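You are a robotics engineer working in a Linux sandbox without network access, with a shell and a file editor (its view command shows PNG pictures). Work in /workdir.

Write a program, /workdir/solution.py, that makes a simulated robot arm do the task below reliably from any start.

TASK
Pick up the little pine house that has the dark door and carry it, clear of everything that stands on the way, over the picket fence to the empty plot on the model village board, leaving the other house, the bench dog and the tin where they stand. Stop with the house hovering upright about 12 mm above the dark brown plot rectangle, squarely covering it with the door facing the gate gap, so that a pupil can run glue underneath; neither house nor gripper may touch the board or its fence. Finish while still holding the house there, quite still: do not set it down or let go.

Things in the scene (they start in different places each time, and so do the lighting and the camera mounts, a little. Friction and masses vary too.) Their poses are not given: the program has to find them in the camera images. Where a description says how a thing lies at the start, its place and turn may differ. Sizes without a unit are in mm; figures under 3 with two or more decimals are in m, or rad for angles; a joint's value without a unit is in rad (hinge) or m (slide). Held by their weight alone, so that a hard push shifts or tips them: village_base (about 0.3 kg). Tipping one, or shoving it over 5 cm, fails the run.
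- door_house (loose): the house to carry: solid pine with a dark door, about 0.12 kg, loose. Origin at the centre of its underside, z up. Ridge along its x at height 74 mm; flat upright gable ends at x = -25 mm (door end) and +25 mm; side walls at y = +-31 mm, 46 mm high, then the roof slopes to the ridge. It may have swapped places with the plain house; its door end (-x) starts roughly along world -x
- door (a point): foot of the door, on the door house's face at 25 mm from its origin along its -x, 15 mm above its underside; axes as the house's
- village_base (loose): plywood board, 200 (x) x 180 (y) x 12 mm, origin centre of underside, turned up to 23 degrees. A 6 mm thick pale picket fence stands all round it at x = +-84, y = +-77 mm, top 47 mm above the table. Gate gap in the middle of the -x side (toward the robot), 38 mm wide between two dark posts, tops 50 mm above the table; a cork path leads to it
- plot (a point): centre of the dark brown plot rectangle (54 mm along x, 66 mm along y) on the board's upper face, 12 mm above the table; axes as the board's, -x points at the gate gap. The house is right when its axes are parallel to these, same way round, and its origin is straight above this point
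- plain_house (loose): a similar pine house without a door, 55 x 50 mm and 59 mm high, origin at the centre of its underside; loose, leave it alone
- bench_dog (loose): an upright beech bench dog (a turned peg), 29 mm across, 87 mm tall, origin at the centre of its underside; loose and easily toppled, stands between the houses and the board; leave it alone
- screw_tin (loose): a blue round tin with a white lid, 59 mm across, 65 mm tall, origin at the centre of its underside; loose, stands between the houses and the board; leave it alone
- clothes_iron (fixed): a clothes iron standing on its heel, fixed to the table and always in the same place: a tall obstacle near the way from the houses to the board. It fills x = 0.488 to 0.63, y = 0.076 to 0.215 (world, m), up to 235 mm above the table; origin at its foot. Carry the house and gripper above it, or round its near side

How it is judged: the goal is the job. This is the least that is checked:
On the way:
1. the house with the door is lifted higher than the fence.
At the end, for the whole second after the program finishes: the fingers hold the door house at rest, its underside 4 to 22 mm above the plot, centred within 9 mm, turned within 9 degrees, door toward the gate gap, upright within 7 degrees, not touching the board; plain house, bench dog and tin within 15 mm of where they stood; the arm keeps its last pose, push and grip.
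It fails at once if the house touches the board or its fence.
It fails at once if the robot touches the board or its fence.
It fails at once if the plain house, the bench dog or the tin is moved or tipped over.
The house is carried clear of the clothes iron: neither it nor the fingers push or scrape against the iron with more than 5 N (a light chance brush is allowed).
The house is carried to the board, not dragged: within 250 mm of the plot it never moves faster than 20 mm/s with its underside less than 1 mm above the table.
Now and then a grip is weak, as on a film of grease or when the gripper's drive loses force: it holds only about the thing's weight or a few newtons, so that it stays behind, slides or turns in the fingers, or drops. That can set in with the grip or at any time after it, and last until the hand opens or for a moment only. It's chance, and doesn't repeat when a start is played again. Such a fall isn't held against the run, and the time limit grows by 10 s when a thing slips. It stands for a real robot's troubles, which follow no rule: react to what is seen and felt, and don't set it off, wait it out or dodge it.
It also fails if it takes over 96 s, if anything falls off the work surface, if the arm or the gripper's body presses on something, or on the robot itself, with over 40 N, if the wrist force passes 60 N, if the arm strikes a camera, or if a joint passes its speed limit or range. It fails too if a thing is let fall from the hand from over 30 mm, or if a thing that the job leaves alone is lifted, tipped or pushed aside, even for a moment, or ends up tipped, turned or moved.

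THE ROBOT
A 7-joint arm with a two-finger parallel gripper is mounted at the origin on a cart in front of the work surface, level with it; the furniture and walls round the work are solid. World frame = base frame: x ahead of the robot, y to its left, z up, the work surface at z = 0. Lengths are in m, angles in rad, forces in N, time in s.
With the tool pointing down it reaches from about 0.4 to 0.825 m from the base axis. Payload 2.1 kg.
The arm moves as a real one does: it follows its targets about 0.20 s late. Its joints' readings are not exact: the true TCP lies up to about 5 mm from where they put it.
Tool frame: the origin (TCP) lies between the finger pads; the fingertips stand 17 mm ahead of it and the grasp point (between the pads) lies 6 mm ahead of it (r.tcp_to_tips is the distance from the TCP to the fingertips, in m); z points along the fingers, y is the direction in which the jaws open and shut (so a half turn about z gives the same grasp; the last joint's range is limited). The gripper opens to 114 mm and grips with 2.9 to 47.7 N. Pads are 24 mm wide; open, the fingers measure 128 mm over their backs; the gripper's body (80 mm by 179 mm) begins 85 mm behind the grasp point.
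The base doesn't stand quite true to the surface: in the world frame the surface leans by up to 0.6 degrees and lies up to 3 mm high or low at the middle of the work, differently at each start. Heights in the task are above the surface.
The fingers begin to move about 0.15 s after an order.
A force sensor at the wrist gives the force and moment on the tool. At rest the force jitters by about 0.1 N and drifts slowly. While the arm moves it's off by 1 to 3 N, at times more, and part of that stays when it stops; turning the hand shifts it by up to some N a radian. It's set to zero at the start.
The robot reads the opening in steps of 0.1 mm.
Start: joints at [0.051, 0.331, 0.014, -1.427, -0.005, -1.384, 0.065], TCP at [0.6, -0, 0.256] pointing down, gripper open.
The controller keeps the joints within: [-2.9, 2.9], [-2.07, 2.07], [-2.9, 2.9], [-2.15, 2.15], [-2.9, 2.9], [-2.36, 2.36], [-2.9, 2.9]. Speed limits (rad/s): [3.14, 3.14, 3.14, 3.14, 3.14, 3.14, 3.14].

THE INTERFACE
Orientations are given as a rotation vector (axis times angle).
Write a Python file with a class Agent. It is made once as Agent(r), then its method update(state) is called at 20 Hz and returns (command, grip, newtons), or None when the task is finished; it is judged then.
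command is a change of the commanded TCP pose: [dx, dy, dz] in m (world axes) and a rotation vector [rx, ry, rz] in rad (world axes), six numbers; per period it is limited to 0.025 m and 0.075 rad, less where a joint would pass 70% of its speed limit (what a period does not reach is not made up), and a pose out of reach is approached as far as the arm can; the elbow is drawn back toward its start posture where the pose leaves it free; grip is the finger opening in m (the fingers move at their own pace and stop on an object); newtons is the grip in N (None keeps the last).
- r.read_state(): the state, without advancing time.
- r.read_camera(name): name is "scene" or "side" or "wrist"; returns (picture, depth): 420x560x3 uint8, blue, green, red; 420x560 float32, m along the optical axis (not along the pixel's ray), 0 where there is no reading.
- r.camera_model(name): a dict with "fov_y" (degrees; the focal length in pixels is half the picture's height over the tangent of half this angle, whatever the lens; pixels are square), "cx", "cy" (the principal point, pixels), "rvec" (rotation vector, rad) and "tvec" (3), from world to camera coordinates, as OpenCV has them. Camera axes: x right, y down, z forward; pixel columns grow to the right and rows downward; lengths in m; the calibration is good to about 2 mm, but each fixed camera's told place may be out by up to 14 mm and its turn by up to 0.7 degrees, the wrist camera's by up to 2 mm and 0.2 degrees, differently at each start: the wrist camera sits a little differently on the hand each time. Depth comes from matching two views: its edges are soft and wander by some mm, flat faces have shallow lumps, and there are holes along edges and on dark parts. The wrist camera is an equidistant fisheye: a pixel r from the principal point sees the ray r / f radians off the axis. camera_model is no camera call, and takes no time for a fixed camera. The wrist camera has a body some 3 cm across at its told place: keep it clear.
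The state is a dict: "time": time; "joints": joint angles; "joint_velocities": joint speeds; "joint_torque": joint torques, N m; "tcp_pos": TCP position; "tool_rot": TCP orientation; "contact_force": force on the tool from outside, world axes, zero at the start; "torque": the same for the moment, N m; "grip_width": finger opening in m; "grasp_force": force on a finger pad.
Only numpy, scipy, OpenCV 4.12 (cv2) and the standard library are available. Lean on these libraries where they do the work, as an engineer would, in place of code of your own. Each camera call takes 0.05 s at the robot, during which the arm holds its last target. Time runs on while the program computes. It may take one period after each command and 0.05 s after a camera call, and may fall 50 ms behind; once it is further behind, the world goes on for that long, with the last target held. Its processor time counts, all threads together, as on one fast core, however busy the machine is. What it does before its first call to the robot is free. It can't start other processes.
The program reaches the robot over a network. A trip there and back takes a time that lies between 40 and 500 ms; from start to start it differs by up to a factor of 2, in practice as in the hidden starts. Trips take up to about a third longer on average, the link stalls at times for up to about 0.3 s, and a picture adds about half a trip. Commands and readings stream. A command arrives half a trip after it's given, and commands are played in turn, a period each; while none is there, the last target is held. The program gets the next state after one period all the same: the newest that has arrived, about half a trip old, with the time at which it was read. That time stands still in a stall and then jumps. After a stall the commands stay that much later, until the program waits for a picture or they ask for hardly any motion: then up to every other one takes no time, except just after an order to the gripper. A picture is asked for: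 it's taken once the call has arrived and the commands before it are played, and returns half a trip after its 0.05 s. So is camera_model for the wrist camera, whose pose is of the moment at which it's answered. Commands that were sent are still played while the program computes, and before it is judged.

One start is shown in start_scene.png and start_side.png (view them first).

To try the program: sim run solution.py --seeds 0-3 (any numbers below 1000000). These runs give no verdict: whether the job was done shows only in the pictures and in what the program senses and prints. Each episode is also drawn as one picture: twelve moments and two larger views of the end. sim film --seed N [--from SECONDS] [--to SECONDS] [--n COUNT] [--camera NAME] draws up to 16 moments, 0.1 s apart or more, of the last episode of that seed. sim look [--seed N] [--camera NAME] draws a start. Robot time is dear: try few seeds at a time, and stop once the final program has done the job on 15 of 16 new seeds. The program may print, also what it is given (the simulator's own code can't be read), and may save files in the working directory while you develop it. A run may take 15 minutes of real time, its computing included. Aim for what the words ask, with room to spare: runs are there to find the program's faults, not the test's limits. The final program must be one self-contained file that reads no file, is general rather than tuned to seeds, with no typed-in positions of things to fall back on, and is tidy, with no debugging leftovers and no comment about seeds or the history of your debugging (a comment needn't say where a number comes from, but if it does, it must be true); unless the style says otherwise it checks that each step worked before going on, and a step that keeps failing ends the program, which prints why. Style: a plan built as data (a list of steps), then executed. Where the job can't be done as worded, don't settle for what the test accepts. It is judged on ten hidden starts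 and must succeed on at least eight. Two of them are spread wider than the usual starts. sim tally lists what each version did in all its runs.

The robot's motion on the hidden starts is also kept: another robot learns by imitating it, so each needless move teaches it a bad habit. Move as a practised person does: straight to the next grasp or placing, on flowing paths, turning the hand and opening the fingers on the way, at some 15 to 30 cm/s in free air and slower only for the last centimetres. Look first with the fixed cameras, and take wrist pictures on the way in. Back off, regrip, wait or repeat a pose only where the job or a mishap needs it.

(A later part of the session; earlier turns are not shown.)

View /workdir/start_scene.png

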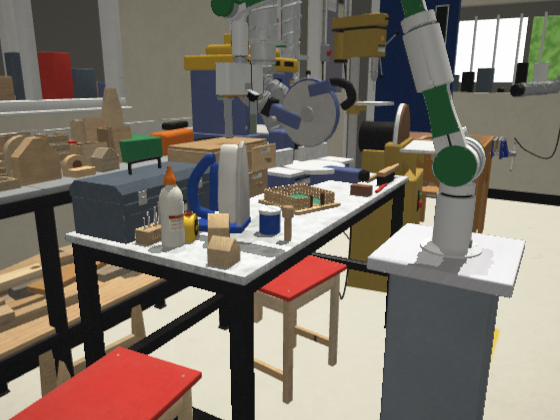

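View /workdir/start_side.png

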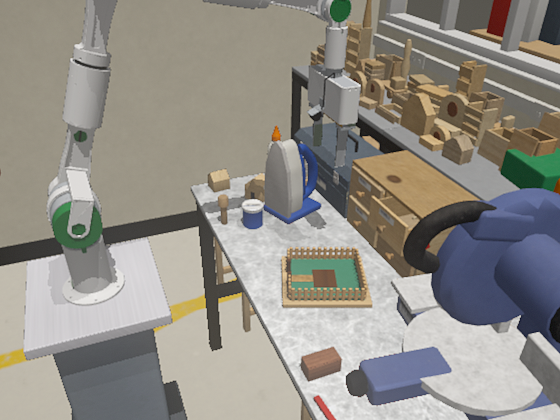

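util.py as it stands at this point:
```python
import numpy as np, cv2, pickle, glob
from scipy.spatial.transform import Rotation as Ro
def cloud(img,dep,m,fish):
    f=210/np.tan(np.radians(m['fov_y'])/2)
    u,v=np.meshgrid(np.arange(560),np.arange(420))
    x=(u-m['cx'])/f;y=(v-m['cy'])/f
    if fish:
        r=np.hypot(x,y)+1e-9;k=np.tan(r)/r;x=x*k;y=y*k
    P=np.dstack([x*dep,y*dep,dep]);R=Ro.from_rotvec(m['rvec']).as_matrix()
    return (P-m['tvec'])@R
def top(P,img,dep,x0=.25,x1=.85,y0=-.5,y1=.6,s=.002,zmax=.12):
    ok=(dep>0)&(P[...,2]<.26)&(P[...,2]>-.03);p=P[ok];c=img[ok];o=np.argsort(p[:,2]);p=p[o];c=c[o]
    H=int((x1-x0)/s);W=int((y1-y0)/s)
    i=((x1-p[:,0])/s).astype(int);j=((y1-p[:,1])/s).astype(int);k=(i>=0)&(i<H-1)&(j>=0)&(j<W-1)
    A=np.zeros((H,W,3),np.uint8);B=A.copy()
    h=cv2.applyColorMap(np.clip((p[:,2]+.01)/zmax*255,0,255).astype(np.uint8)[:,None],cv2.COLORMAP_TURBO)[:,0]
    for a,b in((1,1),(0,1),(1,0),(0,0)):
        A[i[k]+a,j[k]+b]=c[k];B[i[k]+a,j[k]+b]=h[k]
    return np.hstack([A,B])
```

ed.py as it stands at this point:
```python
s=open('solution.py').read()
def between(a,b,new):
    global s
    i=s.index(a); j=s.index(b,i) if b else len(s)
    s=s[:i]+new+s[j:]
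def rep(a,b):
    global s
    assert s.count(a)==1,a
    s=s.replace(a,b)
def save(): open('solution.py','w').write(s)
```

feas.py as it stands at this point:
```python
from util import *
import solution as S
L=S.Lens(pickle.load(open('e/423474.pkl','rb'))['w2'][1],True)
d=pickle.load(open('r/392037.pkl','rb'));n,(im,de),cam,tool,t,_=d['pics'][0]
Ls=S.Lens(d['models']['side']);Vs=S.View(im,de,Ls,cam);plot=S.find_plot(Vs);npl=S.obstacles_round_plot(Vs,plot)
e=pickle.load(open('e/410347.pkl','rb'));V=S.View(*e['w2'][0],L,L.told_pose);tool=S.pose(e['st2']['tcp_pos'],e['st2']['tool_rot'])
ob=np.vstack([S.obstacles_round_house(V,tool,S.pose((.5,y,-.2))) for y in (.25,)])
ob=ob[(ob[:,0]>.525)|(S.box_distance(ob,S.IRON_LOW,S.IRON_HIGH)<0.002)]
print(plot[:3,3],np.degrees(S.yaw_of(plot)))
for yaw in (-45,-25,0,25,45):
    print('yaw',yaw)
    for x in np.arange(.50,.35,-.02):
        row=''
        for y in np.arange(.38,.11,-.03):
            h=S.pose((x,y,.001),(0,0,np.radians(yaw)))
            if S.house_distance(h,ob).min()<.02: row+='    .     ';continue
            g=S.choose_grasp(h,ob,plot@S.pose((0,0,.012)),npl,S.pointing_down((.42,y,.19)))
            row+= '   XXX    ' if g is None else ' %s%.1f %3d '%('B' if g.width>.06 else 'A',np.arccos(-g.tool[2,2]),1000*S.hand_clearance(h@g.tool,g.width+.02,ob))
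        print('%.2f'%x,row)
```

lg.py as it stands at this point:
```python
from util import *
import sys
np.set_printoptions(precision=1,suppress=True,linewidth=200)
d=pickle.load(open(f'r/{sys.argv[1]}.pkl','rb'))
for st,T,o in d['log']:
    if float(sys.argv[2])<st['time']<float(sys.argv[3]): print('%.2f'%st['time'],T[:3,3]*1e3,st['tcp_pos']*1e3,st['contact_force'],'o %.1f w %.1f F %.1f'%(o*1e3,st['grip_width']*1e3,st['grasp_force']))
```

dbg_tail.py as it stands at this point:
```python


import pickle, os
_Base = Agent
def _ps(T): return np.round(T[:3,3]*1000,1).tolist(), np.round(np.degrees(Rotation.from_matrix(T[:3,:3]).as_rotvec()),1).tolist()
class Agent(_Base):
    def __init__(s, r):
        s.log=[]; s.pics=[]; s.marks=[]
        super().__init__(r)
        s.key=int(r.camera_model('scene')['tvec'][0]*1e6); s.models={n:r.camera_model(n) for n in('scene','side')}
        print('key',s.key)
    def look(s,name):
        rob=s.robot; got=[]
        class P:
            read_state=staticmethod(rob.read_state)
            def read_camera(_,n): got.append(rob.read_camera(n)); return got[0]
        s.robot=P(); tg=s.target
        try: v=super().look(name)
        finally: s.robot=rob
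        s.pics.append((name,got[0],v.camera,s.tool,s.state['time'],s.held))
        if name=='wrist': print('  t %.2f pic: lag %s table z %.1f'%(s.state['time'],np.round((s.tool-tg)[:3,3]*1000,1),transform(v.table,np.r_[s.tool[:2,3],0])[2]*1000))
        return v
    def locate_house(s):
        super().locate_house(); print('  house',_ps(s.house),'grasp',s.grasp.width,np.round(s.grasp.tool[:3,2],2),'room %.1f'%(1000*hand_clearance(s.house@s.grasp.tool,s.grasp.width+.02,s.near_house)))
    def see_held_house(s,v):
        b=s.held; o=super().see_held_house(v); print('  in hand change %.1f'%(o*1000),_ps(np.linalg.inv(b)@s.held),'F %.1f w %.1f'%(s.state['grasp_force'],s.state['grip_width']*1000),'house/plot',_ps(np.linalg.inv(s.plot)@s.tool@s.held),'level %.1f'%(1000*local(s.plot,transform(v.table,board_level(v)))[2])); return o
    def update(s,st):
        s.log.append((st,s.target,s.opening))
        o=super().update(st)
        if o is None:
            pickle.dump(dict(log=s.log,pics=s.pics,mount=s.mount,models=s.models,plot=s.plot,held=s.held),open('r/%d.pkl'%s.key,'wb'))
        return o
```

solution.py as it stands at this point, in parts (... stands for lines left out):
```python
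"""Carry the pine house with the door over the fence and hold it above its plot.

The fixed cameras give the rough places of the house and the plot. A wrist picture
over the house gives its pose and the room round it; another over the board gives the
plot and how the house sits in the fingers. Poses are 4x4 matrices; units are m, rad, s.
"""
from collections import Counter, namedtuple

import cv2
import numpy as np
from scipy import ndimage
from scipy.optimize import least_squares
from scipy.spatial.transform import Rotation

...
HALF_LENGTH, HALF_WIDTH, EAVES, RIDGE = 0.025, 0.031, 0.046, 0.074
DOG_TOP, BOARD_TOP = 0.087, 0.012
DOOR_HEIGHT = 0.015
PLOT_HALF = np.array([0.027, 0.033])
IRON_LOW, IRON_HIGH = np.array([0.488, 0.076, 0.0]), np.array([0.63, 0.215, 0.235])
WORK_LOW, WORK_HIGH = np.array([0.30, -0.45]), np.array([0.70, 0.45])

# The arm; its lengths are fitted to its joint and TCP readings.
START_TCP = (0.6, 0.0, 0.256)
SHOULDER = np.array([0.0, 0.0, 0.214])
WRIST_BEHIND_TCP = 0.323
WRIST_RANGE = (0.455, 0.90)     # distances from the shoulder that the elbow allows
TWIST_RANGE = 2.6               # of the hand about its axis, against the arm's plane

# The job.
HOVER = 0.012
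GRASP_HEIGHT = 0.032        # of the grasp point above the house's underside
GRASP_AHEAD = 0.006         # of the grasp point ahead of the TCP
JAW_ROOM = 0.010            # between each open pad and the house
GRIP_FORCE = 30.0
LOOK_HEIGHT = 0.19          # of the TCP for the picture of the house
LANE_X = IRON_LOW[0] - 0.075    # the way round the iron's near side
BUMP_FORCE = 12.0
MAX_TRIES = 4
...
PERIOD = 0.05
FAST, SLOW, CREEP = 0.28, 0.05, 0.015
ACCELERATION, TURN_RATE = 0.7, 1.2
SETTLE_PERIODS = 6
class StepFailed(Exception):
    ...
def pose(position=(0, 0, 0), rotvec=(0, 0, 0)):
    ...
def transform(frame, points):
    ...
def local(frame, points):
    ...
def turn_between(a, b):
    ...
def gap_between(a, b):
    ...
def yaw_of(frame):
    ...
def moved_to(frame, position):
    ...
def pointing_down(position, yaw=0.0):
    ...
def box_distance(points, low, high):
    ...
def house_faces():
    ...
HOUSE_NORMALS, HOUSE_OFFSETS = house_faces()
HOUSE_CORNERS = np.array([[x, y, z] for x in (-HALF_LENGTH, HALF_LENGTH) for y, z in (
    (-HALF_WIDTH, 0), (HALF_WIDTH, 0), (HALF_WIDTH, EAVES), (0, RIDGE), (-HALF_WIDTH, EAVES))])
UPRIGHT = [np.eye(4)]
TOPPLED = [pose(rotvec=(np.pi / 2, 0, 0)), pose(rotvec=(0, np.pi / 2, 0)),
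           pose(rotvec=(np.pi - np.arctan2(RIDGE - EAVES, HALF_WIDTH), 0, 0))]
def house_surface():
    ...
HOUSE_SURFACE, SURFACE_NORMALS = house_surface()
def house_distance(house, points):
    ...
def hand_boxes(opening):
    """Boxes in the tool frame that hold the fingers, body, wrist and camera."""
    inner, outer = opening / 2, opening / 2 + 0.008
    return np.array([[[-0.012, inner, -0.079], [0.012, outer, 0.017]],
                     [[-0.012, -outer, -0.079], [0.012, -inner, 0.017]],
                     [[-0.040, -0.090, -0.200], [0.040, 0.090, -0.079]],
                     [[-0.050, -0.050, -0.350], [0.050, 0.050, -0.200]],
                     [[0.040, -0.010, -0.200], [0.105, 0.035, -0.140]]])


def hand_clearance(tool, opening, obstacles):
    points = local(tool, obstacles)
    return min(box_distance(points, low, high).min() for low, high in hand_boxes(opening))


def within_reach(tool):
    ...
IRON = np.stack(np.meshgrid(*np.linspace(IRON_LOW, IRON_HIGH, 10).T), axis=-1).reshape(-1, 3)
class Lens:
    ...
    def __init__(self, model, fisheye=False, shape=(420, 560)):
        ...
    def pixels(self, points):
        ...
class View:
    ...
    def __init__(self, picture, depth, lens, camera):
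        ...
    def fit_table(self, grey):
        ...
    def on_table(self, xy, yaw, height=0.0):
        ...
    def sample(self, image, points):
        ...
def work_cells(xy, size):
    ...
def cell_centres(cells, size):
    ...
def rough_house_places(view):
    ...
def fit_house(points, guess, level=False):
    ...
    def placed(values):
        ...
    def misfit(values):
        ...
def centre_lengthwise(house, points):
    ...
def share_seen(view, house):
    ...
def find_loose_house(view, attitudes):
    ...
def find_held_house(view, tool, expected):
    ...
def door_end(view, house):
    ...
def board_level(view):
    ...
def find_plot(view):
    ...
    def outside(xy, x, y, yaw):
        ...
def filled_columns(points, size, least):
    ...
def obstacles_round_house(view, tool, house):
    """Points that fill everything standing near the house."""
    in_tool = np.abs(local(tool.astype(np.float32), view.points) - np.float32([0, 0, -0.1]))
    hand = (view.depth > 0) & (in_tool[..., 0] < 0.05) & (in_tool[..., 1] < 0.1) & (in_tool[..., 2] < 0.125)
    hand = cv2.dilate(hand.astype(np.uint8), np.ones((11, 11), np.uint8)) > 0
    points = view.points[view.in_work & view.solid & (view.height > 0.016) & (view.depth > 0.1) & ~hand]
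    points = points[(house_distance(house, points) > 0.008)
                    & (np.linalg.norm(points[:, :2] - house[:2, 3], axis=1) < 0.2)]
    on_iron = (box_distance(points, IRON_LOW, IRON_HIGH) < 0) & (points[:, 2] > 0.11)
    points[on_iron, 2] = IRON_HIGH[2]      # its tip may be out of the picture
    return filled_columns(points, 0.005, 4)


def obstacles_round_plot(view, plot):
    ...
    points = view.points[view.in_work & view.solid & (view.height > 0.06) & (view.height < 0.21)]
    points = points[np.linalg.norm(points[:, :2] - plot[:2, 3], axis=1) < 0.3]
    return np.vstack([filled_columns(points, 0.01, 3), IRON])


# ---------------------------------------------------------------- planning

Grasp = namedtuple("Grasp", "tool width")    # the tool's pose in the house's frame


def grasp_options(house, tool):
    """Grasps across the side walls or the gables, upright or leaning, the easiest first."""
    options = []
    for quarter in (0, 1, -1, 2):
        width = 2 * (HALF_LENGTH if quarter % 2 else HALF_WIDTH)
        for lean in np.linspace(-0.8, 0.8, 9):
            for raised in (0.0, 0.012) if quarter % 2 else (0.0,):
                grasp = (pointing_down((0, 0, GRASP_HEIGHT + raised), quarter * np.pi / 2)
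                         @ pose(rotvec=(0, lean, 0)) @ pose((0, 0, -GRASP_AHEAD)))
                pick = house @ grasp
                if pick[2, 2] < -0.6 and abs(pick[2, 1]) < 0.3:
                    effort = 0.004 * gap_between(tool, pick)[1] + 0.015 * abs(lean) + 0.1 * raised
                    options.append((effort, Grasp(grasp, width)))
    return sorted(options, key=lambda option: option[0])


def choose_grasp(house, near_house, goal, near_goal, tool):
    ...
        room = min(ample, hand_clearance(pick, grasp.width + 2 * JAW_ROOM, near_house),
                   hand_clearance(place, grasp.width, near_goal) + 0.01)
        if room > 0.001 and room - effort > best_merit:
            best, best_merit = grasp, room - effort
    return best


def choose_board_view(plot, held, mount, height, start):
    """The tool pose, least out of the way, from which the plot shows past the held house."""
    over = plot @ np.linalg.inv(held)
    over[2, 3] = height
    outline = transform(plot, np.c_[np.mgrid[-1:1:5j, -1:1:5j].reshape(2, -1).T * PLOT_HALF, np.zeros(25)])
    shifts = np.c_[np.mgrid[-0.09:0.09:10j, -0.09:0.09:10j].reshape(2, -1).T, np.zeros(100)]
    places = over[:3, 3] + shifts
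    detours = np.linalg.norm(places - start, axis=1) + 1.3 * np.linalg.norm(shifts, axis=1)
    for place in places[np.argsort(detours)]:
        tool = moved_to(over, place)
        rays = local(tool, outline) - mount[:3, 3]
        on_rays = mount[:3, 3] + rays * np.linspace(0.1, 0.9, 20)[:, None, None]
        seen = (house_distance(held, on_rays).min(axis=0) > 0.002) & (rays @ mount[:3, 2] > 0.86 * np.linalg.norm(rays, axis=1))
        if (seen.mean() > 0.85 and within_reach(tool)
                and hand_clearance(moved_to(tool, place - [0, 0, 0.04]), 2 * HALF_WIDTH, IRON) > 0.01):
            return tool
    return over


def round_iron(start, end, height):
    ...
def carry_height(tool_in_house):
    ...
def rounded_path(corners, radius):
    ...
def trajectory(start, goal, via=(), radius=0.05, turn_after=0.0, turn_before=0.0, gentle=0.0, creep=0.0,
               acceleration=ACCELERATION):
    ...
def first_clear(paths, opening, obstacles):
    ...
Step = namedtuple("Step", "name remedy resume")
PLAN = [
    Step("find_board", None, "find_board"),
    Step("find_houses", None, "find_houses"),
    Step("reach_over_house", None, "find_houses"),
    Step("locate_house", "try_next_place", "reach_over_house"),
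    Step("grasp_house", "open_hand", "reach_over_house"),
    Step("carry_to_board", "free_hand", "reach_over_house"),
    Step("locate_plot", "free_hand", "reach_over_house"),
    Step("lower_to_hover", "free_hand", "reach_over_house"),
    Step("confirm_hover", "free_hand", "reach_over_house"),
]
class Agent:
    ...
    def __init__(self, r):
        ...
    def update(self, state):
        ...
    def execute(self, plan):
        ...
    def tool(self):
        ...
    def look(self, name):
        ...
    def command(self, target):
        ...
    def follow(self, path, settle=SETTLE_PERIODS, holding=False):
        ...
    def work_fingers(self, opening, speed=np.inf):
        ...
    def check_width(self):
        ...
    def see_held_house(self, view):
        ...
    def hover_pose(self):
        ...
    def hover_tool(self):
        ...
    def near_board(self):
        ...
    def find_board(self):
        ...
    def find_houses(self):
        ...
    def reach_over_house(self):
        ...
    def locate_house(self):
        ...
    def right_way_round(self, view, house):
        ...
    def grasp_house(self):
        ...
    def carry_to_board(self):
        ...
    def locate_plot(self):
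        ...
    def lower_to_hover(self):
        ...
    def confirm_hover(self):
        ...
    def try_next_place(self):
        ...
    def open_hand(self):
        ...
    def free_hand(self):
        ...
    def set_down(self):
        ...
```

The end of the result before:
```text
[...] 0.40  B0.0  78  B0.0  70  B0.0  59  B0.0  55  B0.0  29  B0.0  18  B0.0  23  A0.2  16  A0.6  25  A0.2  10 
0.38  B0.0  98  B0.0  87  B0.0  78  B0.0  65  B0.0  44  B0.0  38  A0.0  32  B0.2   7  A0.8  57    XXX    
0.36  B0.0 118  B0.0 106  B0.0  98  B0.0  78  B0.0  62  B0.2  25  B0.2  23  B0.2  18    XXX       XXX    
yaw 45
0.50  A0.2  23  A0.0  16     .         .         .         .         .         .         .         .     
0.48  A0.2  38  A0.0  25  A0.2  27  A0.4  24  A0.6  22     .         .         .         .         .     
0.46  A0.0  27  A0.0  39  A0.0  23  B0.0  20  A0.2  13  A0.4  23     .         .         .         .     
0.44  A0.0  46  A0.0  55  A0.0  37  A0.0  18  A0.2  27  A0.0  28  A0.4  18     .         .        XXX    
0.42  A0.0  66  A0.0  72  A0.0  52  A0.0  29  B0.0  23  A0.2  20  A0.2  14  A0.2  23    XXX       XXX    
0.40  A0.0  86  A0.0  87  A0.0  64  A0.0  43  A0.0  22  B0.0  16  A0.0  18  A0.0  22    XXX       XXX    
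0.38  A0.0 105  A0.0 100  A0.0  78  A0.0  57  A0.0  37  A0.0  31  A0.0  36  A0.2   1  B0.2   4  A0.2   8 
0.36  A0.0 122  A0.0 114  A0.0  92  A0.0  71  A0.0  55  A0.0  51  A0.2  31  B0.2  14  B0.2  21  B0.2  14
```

```bash
cd /workdir; cat > iron.py <<'E'
from util import *
import solution as S
L=S.Lens(pickle.load(open('e/423474.pkl','rb'))['w2'][1],True)
tiles=[]
for k,i in (('439825',2),('397686',2),('387693',2),('410347',2),('439825',3)):
    d=pickle.load(open(f'r/{k}.pkl','rb'));n,(im,de),cam,tool,t,_=d['pics'][i]
    V=S.View(im,de,L,cam);row=[]
    for m in (V.solid,):
        P=V.points.copy();P[...,2]=V.height
        tiles.append(top(P,im,de*m*(de>.1),.4,.66,.04,.38,.001,.26))
        cv2.rectangle(tiles[-1],(340+380-215,660-630),(340+380-76,660-488),(255,255,255))
cv2.imwrite('a.png',np.vstack([np.hstack(tiles[:2]),np.hstack(tiles[2:4]),np.hstack([tiles[4],tiles[4]*0])]))
d=pickle.load(open(f'r/439825.pkl','rb'));p=[]
for i in (2,3,4):
    n,(im,de),cam,tool,t,_=d['pics'][i];V=S.View(im,de,L,cam);P=V.points.copy();P[...,2]=V.height;P=P[V.solid];p.append(P[S.box_distance(P,S.IRON_LOW,S.IRON_HIGH)<.01])
p=np.vstack(p)
for z in np.arange(.05,.24,.02):
    q=p[(p[:,2]>z)&(p[:,2]<z+.02)];print(round(z,2),np.percentile(q[:,0],[.5,99.5]).round(3),np.percentile(q[:,1],[.5,99.5]).round(3))
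E
python3 iron.py
```

View /workdir/a.png

```text
0.05 [0.516 0.522] [0.091 0.105]
0.07 [0.497 0.526] [0.078 0.156]
0.09 [0.498 0.528] [0.075 0.155]
0.11 [0.495 0.575] [0.077 0.173]
0.13 [0.496 0.581] [0.08  0.171]
0.15 [0.496 0.577] [0.082 0.175]
0.17 [0.497 0.55 ] [0.086 0.171]
0.19 [0.499 0.553] [0.093 0.164]
0.21 [0.502 0.554] [0.101 0.156]
0.23 [0.506 0.519] [0.114 0.13 ]
```

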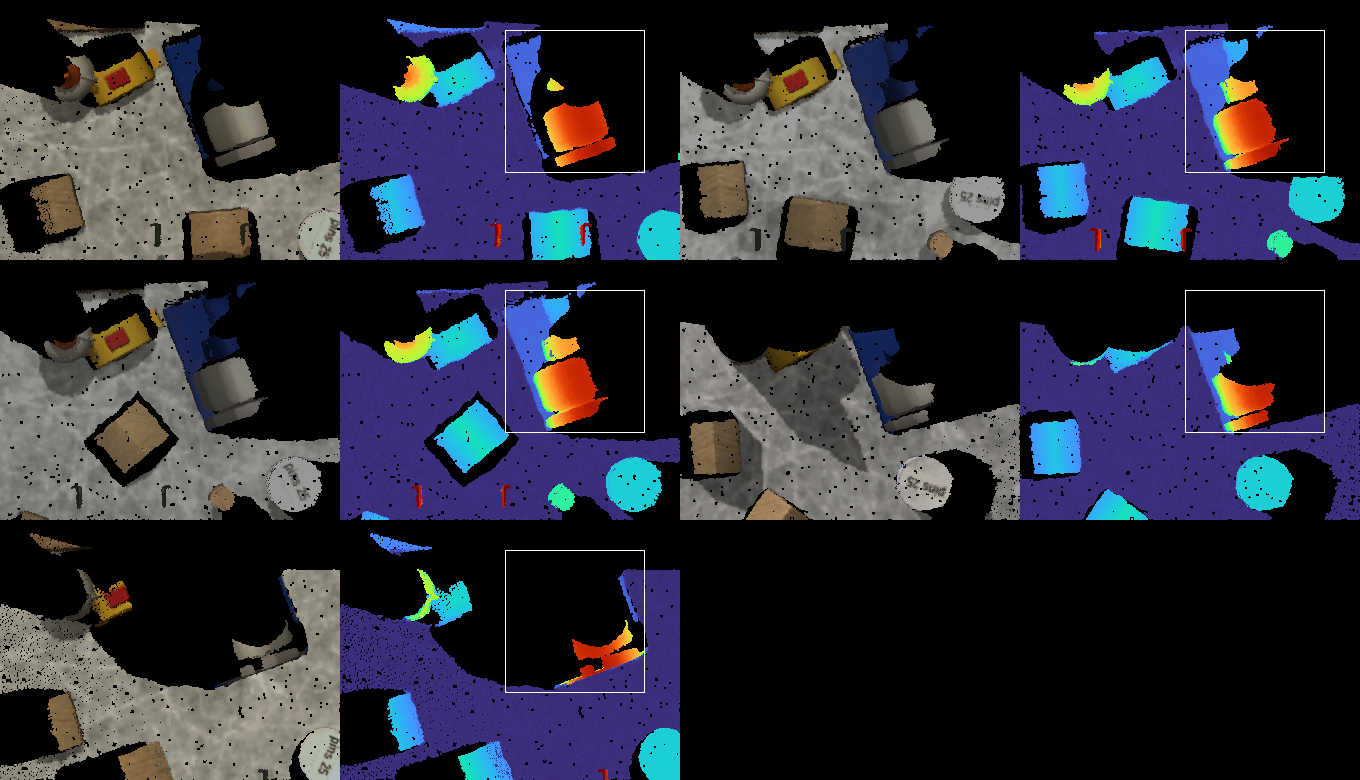

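```bash
cd /workdir; cat > edit3.py <<'E'
from ed import *
rep("[[0.040, -0.010, -0.200], [0.105, 0.035, -0.140]]","[[0.040, -0.004, -0.182], [0.101, 0.031, -0.146]]")
rep("(0.455, 0.90)","(0.448, 0.90)")
between("    points = view.points[view.in_work & view.solid & (view.height > 0.016)","    return filled_columns(points, 0.005","""    points = view.points.copy()
    cut_off = view.height > 0.11        # what is tall and runs out of the picture may be taller still
    cut_off[20:-20, 20:-20] = False
    points[cut_off, 2] = IRON_HIGH[2]
    points = points[view.in_work & view.solid & (view.height > 0.016) & (view.depth > 0.1) & ~hand]
    points = points[(house_distance(house, points) > 0.008)
                    & (np.linalg.norm(points[:, :2] - house[:2, 3], axis=1) < 0.2)]
""")
between("def grasp_options","def choose_board_view",'''def all_grasps():
    """Grasps across the side walls or the gables: upright or leaning, centred or a little off."""
    grasps = []
    for quarter, lean, aside, raised in product((0, 1, -1, 2), np.linspace(-0.8, 0.8, 9),
                                                (0, 0.01, -0.01), (0, 0.012)):
        on_gables = quarter % 2
        if on_gables or not raised:
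            tool = (pointing_down((0, 0, GRASP_HEIGHT + raised), quarter * np.pi / 2)
                    @ pose((aside, 0, 0), (0, lean, 0)) @ pose((0, 0, -GRASP_AHEAD)))
            grasps.append(Grasp(tool, 2 * (HALF_LENGTH if on_gables else HALF_WIDTH),
                                0.015 * abs(lean) + 0.4 * abs(aside) + 0.1 * raised))
    return grasps


GRASPS = all_grasps()


def choose_grasp(house, near_house, goal, near_goal, tool):
    """The easiest grasp that is in reach, and has room, both at the house and at its goal."""
    ample, best, best_merit = 0.016, None, -np.inf
    picks = house @ np.array([grasp.tool for grasp in GRASPS])
    turns = Rotation.from_matrix(picks[:, :3, :3] @ tool[:3, :3].T).magnitude()
    efforts = 0.004 * turns + [grasp.awkwardness for grasp in GRASPS]
    for index in np.argsort(efforts):
        grasp, pick, effort = GRASPS[index], picks[index], efforts[index]
        place = goal @ grasp.tool
        if ample - effort < best_merit:
            break
        from_above = pick[2, 2] < -0.6 and abs(pick[2, 1]) < 0.3
        if not (from_above and within_reach(pick) and within_reach(place)
                and abs(yaw_of(pick) - yaw_of(place)) < np.pi
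                and within_reach(moved_to(place, (LANE_X, IRON_LOW[1] - 0.03, carry_height(grasp.tool))))):
            continue
        room = min(ample, hand_clearance(pick, grasp.width + 2 * JAW_ROOM, near_house))
        if room - effort > best_merit:
            room = min(room, hand_clearance(place, grasp.width, near_goal) + 0.01)
        if room > 0.001 and room - effort > best_merit:
            best, best_merit = grasp, room - effort
    return best


''')
rep('''Grasp = namedtuple("Grasp", "tool width")    # the tool's pose in the house's frame''','''# `tool` is the tool's pose in the house's frame; `awkwardness` is weighed against room, in m.
Grasp = namedtuple("Grasp", "tool width awkwardness")''')
rep("from collections import Counter, namedtuple","from collections import Counter, namedtuple\nfrom itertools import product")
rep('''    points = local(tool, obstacles)
    return min(box_distance(points, low, high).min() for low, high in hand_boxes(opening))
''','''    """The least distance of obstacle points from the hand; negative if they reach into it."""
    points = np.asfortranarray(local(tool, obstacles))
    return min(box_distance(points, low, high).min() for low, high in hand_boxes(opening))
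''')
save()
E
python3 edit3.py; time python3 feas.py
```

```text
[ 0.47651021 -0.15611328  0.00264862] -21.345274493339065
yaw -45
0.50  B0.2  23  B0.2  22     .         .         .         .         .         .         .         .     
0.48  B0.0  18  B0.0  25  A0.2  20  B0.2  15  B0.2   1  B0.2  11     .         .         .         .     
0.46  A0.0  16  B0.0  43  A0.0  16  A0.0  22  B0.2  14  B0.2  19     .         .         .         .     
0.44  A0.0  30  A0.0  20  A0.0  31  A0.0  30  B0.2  33  B0.2  23  B0.2  13     .         .      A0.0  17 
0.42  A0.0  46  A0.0  40  A0.0  47  A0.0  44  A0.0  23  B0.2  37  B0.2  21  B0.2  27  A0.0   9    XXX    
0.40  A0.0  64  A0.0  60  A0.0  65  A0.0  58  A0.0  37  A0.0  16  B0.0  25  B0.0  23  A0.0  21  A0.0   4 
0.38  A0.0  83  A0.0  80  A0.0  84  A0.0  72  A0.0  51  A0.0  30  A0.0  20  A0.0  17  A0.2  11  A0.2  11 
0.36  A0.0 102  A0.0 100  A0.0 103  A0.0  86  A0.0  65  A0.0  46  A0.2  26  A0.2  17  A0.2  19  A0.2  22 
yaw -25
0.50  B0.2  20  B0.2  18  B0.2  12     .         .         .         .         .         .         .     
0.48  B0.2  38  B0.2  29  B0.2  30  B0.2  29  B0.2  16     .         .         .         .         .     
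0.46  B0.0  23  B0.0  19  B0.0  26  B0.0  30  B0.0  16  B0.2  16     .         .         .         .     
0.44  B0.0  41  B0.0  36  B0.0  44  B0.0  47  B0.0  22  B0.2  18  B0.2  10     .         .      A0.0   5 
0.42  B0.0  59  B0.0  55  B0.0  63  B0.0  53  B0.0  26  B0.2  31  B0.2  17    XXX     B0.0  11  A0.0  13 
0.40  B0.0  78  B0.0  75  B0.0  82  B0.0  56  B0.0  32  B0.0  13  B0.0  10  B0.0  15  B0.0  25  A0.0   7 
0.38  B0.0  97  B0.0  95  B0.0  90  B0.0  64  B0.0  44  B0.0  31  B0.0  19  B0.0  20  B0.2  15  B0.2  19 
0.36  B0.0 116  B0.0 115  B0.0  99  B0.0  77  B0.0  61  B0.0  48  A0.2  41  B0.2  21  B0.2  34  B0.2  28 
yaw 0
0.50  B0.0  12  B0.2  15  B0.2  15  B0.2  17  A0.2   6     .         .         .         .         .     
0.48  B0.0  21  B0.2  24  B0.2  24  B0.2  26  A0.2  10     .         .         .         .         .     
0.46  B0.0  24  B0.2  44  B0.2  44  B0.0  14  B0.2  21  B0.2  20     .         .         .         .     
0.44  B0.0  38  B0.0  29  B0.0  29  B0.0  30  B0.0  12  B0.0  12  A0.4  15  A0.6   4  A0.6   4  A0.6  19 
0.42  B0.0  55  B0.0  48  B0.0  47  B0.0  42  B0.0  32  B0.0  29  A0.4  20  A0.6  12    XXX     B0.0   3 
0.40  B0.0  73  B0.0  67  B0.0  67  B0.0  59  B0.0  52  B0.0  34  B0.0   8  A0.6  16  A0.0   2  B0.0   3 
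0.38  B0.0  92  B0.0  87  B0.0  87  B0.0  77  B0.0  65  B0.0  38  B0.0  16  A0.2  22  A0.2  22  A0.4  22 
0.36  B0.0 111  B0.0 107  B0.0 107  B0.0  96  B0.0  71  B0.0  48  A0.2  43  A0.2  42  A0.4  42  B0.2  15 
yaw 25
0.50  A0.0  28     .         .         .        XXX        .         .         .         .         .     
0.48  A0.0  37  B0.2  27  B0.2  18  B0.2  21  A0.6   7  A0.0  10     .         .         .         .     
0.46  B0.0  18  B0.0  26  B0.2  37  B0.2  30  A0.2  16  A0.0  25     .         .         .         .     
0.44  B0.0  38  B0.0  44  B0.0  28  B0.0  27  A0.0  16  A0.2  26     .         .      A0.6  10  A0.6   2 
0.42  B0.0  58  B0.0  60  B0.0  47  B0.0  46  B0.0  19  A0.0  28  A0.0  15  B0.0  10  A0.6  17  A0.6   5 
0.40  B0.0  78  B0.0  77  B0.0  66  B0.0  55  B0.0  29  B0.0  18  B0.0  23  B0.0  18  A0.6  26  A0.2  10 
0.38  B0.0  98  B0.0  94  B0.0  85  B0.0  65  B0.0  44  B0.0  38  B0.0  41  B0.0  25  A0.4  15  A0.4  28 
0.36  B0.0 118  B0.0 112  B0.0 101  B0.0  78  B0.0  62  B0.0  58  B0.2  27  B0.2  27  A0.6  33  B0.2  11 
yaw 45
0.50  A0.2  23  A0.2  22     .         .         .         .         .         .         .         .     
0.48  A0.0  18  A0.0  25  A0.2  27  A0.4  24  A0.6  22     .         .         .         .         .     
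0.46  A0.0  35  A0.0  43  A0.0  23  B0.0  22  A0.2  18  A0.0  23     .         .         .         .     
0.44  A0.0  54  A0.0  58  A0.0  37  A0.0  20  A0.2  33  A0.2  23  A0.0  16     .         .        XXX    
0.42  A0.0  74  A0.0  73  A0.0  52  A0.0  40  A0.0  22  A0.2  37  A0.2  21  A0.2  27  B0.0   7    XXX    
0.40  A0.0  94  A0.0  87  A0.0  68  A0.0  54  A0.0  35  A0.0  18  A0.0  25  A0.0  23  B0.0  21  A0.0   1 
0.38  A0.0 114  A0.0 102  A0.0  87  A0.0  67  A0.0  49  A0.0  38  A0.0  43  B0.0  17  B0.2  11  A0.2   8 
0.36  A0.0 131  A0.0 118  A0.0 102  A0.0  81  A0.0  65  A0.0  58  A0.2  45  B0.2  17  B0.2  19  B0.2  22 

real	0m1.828s
user	0m2.430s
sys	0m0.081s
```

```bash
cd /workdir; python3 - <<'E'
s=open('/workdir/dbg_tail.py').read()
s=s.replace("            pickle.dump(dict(","            end={n:s.robot.read_camera(n)[0] for n in ('scene','side')}\n            F=np.array([l[0]['grasp_force'] for l in s.log]);W=np.array([l[0]['grip_width'] for l in s.log]);i=np.argmax(F>25);print('  after grip: min F %.1f, width range %.1f'%(F[i:].min(),1000*np.ptp(W[i:])))\n            pickle.dump(dict(end=end,")
open('/workdir/dbg_tail.py','w').write(s)
E
cat solution.py dbg_tail.py > dbg.py; sim run dbg.py --seeds 17-28 > o1.txt; grep -v -e 'pic: lag' -e drawn -e printed o1.txt | sed 's/(forces smoothed.*limit)//'
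```

```text
seed 17: ran (15.72 s, 0.13 s of it while the program computed)
  peaks : {'wrist_N': 3.52, 'joint_speed': 0.56}
    key 439825
      house ([426.0, 160.6, 8.0], [0.3, -0.5, 4.4]) grasp 0.05 [ 0.   -0.56 -0.83] room 16.6
      in hand change 3.0 ([0.3, 2.9, -0.2], [0.2, -0.4, -0.1]) F 29.9 w 49.9 house/plot ([60.8, 102.1, 159.1], [0.3, -0.4, 0.1]) level 7.1
      in hand change 0.3 ([0.0, 0.1, 0.1], [0.2, -0.0, -0.1]) F 29.9 w 49.9 house/plot ([0.1, 0.2, 11.8], [0.2, -0.0, -0.1]) level -0.5
    The house hovers over its plot.
      after grip: min F 29.9, width range 0.0
seed 18: ran (14.86 s, 0.17 s of it while the program computed)
  peaks : {'wrist_N': 3.81, 'joint_speed': 0.39}
    key 410292
      house ([471.0, 239.1, 9.4], [0.0, -0.8, -2.1]) grasp 0.05 [ 0. -0. -1.] room 13.9
      in hand change 1.5 ([0.9, -0.5, 0.7], [-0.5, -0.3, -0.3]) F 30.0 w 49.9 house/plot ([-71.1, 53.0, 109.5], [-0.5, -0.3, 0.2]) level -1.7
      in hand change 0.2 ([-0.0, 0.1, -0.1], [0.0, -0.0, 0.1]) F 30.0 w 49.9 house/plot ([0.1, 0.3, 11.5], [0.1, -0.0, 0.1]) level -0.6
    The house hovers over its plot.
      after grip: min F 30.0, width range 0.0
seed 19: ran (16.88 s, 0.05 s of it while the program computed)
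  peaks : {'wrist_N': 3.96, 'joint_speed': 0.19}
    key 414106
      house ([405.5, 343.9, 6.3], [0.3, -0.9, 6.0]) grasp 0.062 [ 0. -0. -1.] room 41.2
      in hand change 0.7 ([0.2, 0.6, 0.2], [0.1, -0.4, -0.1]) F 30.0 w 61.8 house/plot ([-18.4, 27.1, 120.4], [0.1, -0.3, -0.0]) level 4.1
      in hand change 0.2 ([0.0, 0.1, -0.0], [0.0, -0.1, 0.0]) F 30.0 w 61.8 house/plot ([-0.3, 0.1, 10.3], [-0.0, -0.0, 0.0]) level -0.9
    The house hovers over its plot.
      after grip: min F 30.0, width range 0.0
seed 20: ran (14.81 s, 0.17 s of it while the program computed)
  peaks : {'wrist_N': 5.56, 'joint_speed': 0.3}
    key 413599
      house ([485.8, 271.2, 4.8], [-0.4, -0.5, 24.9]) grasp 0.062 [ 0.2  -0.   -0.98] room 5.6
      in hand change 1.3 ([0.7, 0.4, 0.7], [0.3, -0.2, 0.6]) F 30.0 w 61.8 house/plot ([-25.7, 70.6, 131.6], [0.3, -0.2, 0.6]) level 6.7
      in hand change 0.3 ([-0.2, -0.1, -0.1], [-0.1, 0.0, 0.1]) F 30.0 w 61.8 house/plot ([-0.0, -0.1, 11.6], [-0.1, 0.0, 0.1]) level -0.6
    The house hovers over its plot.
      after grip: min F 30.0, width range 0.0
seed 21: ran (15.67 s, 0.1 s of it while the program computed)
  peaks : {'wrist_N': 3.35, 'joint_speed': 0.51}
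    key 415122
      house ([455.7, 220.1, 5.2], [-0.5, -0.0, -39.7]) grasp 0.062 [ 0.2  -0.   -0.98] room 17.4
      in hand change 2.2 ([-1.0, 1.1, -0.7], [0.1, -0.2, 0.9]) F 30.0 w 61.7 house/plot ([-48.4, 37.1, 139.0], [0.0, -0.2, 0.8]) level 17.4
      in hand change 0.5 ([0.1, -0.0, -0.1], [0.1, -0.3, -0.4]) F 30.0 w 61.7 house/plot ([0.2, 0.2, 11.6], [0.1, -0.3, -0.4]) level -0.8
    The house hovers over its plot.
      after grip: min F 3.0, width range 0.2
seed 22: ran (16.35 s, 0.05 s of it while the program computed)
  peaks : {'wrist_N': 4.72, 'joint_speed': 0.37}
    key 410087
      house ([399.8, 324.2, 2.4], [-0.2, -0.2, 28.9]) grasp 0.062 [ 0. -0. -1.] room 44.1
      in hand change 1.1 ([1.0, -0.2, 0.0], [0.1, -0.2, 0.1]) F 30.0 w 61.8 house/plot ([0.2, 71.0, 108.6], [0.1, -0.2, 0.2]) level -7.7
      in hand change 0.5 ([-0.2, -0.2, -0.1], [-0.2, 0.0, 0.2]) F 30.0 w 61.8 house/plot ([-0.5, -0.0, 10.3], [-0.2, 0.1, 0.2]) level -1.3
    The house hovers over its plot.
      after grip: min F 30.0, width range 0.0
seed 23: ran (16.41 s, 0.06 s of it while the program computed)
  peaks : {'wrist_N': 5.28, 'joint_speed': 0.29}
    key 394141
      house ([492.7, 325.1, 8.0], [-0.3, -0.5, -14.0]) grasp 0.062 [ 0.2  -0.   -0.98] room 14.8
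      in hand change 2.3 ([-1.3, 0.8, 0.3], [0.2, -0.0, 1.1]) F 29.9 w 61.8 house/plot ([-45.3, 39.2, 123.7], [0.2, 0.0, 1.0]) level 3.8
      in hand change 0.3 ([0.1, -0.1, -0.1], [-0.1, -0.1, -0.2]) F 29.9 w 61.8 house/plot ([0.2, 0.0, 11.4], [-0.1, -0.1, -0.2]) level -0.6
    The house hovers over its plot.
      after grip: min F 29.9, width range 0.0
seed 24: ran (14.62 s, 0.05 s of it while the program computed)
  peaks : {'wrist_N': 5.1, 'joint_speed': 0.26}
    key 429500
      house ([429.6, 337.5, 7.7], [0.7, -0.8, -5.3]) grasp 0.062 [ 0. -0. -1.] room 11.9
      in hand change 1.5 ([0.5, 0.9, 0.1], [-0.3, -0.5, -0.3]) F 30.0 w 61.8 house/plot ([-26.6, 32.5, 126.6], [-0.3, -0.4, -0.2]) level 9.4
      in hand change 0.3 ([-0.2, 0.1, 0.0], [0.0, 0.1, -0.0]) F 30.0 w 61.8 house/plot ([-0.4, 0.1, 10.9], [0.1, 0.1, -0.0]) level -0.9
    The house hovers over its plot.
      after grip: min F 30.0, width range 0.0
seed 25: ran (15.97 s, 0.06 s of it while the program computed)
  peaks : {'wrist_N': 5.67, 'joint_speed': 0.22}
    key 405706
      house ([428.8, 232.2, 4.7], [-0.1, 0.0, -4.4]) grasp 0.062 [ 0. -0. -1.] room 19.2
      in hand change 2.5 ([1.7, 1.4, 0.9], [-0.0, -0.3, -0.3]) F 30.0 w 61.8 house/plot ([-14.0, 50.4, 115.2], [-0.0, -0.2, -0.2]) level 1.0
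      in hand change 0.5 ([-0.3, -0.1, 0.0], [-0.2, 0.0, 0.2]) F 30.0 w 61.8 house/plot ([-0.5, -0.0, 10.6], [-0.2, 0.1, 0.2]) level -1.1
    The house hovers over its plot.
      after grip: min F 30.0, width range 0.0
seed 26: ran (15.05 s, 0.06 s of it while the program computed)
  peaks : {'wrist_N': 5.11, 'joint_speed': 0.36}
    key 412510
      house ([479.3, 319.9, 1.4], [-0.1, -0.3, -4.5]) grasp 0.062 [ 0.2  -0.   -0.98] room 21.3
      in hand change 1.1 ([0.2, 0.7, 0.5], [0.1, -0.0, 0.6]) F 29.9 w 61.8 house/plot ([-17.0, 74.8, 129.5], [0.1, -0.0, 0.5]) level 0.0
      in hand change 0.3 ([0.1, -0.1, -0.0], [-0.1, -0.2, 0.0]) F 29.9 w 61.8 house/plot ([0.3, -0.1, 11.7], [-0.1, -0.3, 0.0]) level -0.0
    The house hovers over its plot.
      after grip: min F 29.9, width range 0.0
seed 27: ran (14.44 s, 0.17 s of it while the program computed)
  peaks : {'wrist_N': 5.57, 'joint_speed': 0.24}
    key 423839
      house ([437.9, 253.5, 7.9], [0.3, -0.8, -9.9]) grasp 0.062 [ 0. -0. -1.] room 19.8
      in hand change 1.3 ([0.5, -1.1, 0.1], [-0.2, -0.0, -0.1]) F 30.0 w 61.8 house/plot ([-30.1, 6.0, 118.5], [-0.2, -0.0, -0.0]) level 4.0
      in hand change 0.4 ([-0.2, -0.1, -0.0], [-0.1, -0.0, 0.2]) F 30.0 w 61.8 house/plot ([-0.0, 0.1, 11.7], [-0.0, -0.1, 0.2]) level -0.8
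    The house hovers over its plot.
      after grip: min F 30.0, width range 0.0
seed 28: ran (14.51 s, 0.06 s of it while the program computed)
  peaks : {'wrist_N': 4.71, 'joint_speed': 0.26}
    key 420861
      house ([482.6, 341.1, 6.7], [-0.1, -0.9, 11.4]) grasp 0.062 [ 0.2  -0.   -0.98] room 14.7
      in hand change 1.8 ([-0.1, 1.0, 0.7], [0.1, -0.3, 0.8]) F 30.0 w 61.8 house/plot ([-46.3, 38.6, 133.9], [0.1, -0.3, 1.1]) level 8.1
      in hand change 0.4 ([-0.3, 0.0, 0.0], [0.1, 0.2, 0.0]) F 30.0 w 61.8 house/plot ([-0.1, 0.1, 11.8], [0.1, 0.2, 0.1]) level -0.4
    The house hovers over its plot.
      after grip: min F 30.0, width range 0.0
12 run
```

```bash
cd /workdir; cat > dist.py <<'E'
from util import *
import sys,re
keys=re.findall(r'key (\d+)',open(sys.argv[1]).read());o=[]
for k in keys:
    d=pickle.load(open(f'r/{k}.pkl','rb'));P={p[0]:p[1][0] for p in d['pics'][:2]};row=[]
    for n,sl in(('scene',np.s_[165:285,170:350]),('side',np.s_[150:330,190:400])):
        a,b=P[n][sl],d['end'][n][sl];df=np.clip(cv2.absdiff(a,b)*3.,0,255).astype(np.uint8)
        for x in ((a,df) if n=='scene' else (df,)): row.append(cv2.resize(x,(int(x.shape[1]*200/x.shape[0]),200)))
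    o.append(np.hstack(row))
if len(o)%2:o.append(o[0]*0)
cv2.imwrite('a.png',np.hstack([np.vstack(o[::2]),np.vstack(o[1::2])]))
E
python3 dist.py o1.txt; python3 lg.py 415122 7 16 | awk '$NF<29 || NR%12==0'
```

View /workdir/a.png

```text
7.08 [447.2 227.5  44.6] [447.8 228.2  42.7] [-0.1 -0.3  0.9] o 0.0 w 61.8 F 16.9
7.12 [447.2 227.5  47.2] [447.7 228.3  42.3] [0.7 0.3 0.1] o 0.0 w 62.0 F 4.0
7.17 [447.2 227.5  51.5] [447.3 228.   42.1] [0.6 0.6 0.4] o 0.0 w 62.0 F 3.1
7.22 [447.2 227.5  57.6] [447.  227.7  41.9] [0.6 0.4 0.4] o 0.0 w 62.0 F 3.0
7.28 [447.2 227.5  65.5] [446.7 227.5  41.8] [ 0.8  0.1 -0.1] o 0.0 w 62.0 F 3.0
7.32 [447.2 227.5  75.1] [446.5 227.2  41.7] [ 1.1  0.1 -0.2] o 0.0 w 62.0 F 3.0
7.38 [447.2 227.5  86.5] [446.3 227.   41.6] [ 0.6 -0.3  0.4] o 0.0 w 62.0 F 3.0
7.42 [447.2 227.5  99.3] [446.3 226.9  41.7] [ 0.5 -0.  -0.1] o 0.0 w 62.0 F 3.0
7.47 [447.2 227.5 113. ] [446.3 226.9  41.7] [ 0.6 -0.1 -0.4] o 0.0 w 62.0 F 3.0
7.53 [447.1 227.5 126.9] [446.3 226.9  41.9] [ 0.4 -0.1 -0.3] o 0.0 w 62.0 F 3.0
7.58 [446.6 227.5 140.2] [446.4 226.8  42.2] [ 0.7 -0.2 -0. ] o 0.0 w 62.0 F 3.0
7.62 [445.5 227.4 152.3] [446.5 226.8  42.6] [ 0.3 -0.  -0.3] o 0.0 w 62.0 F 3.0
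7.67 [443.8 227.3 162.5] [446.5 226.9  43.1] [ 1.   0.3 -0.6] o 0.0 w 62.0 F 3.0
8.18 [413.1 173.2 180.8] [445.7 226.5 129.2] [ 2.   0.2 -0.2] o 0.0 w 61.7 F 30.0
8.78 [436.    9.2 180.8] [414.6 178.9 181. ] [-0.1  1.  -3.3] o 0.0 w 61.7 F 30.0
9.38 [467.6 -42.4 180.8] [429.9  15.3 179.3] [ 0.   1.1 -1.8] o 0.0 w 61.7 F 30.0
10.74 [490.8 -70.4 163.8] [467.5 -42.8 180.3] [ 0.3 -0.  -1.4] o 0.0 w 61.7 F 30.0
11.33 [510.7 -94.2  84.1] [488.2 -63.9 165.5] [ 0.3 -0.1 -1.5] o 0.0 w 61.7 F 30.0
11.94 [510.7 -94.2  69.4] [513.1 -95.8  91.5] [-0.   0.3 -1.4] o 0.0 w 61.7 F 30.0
```

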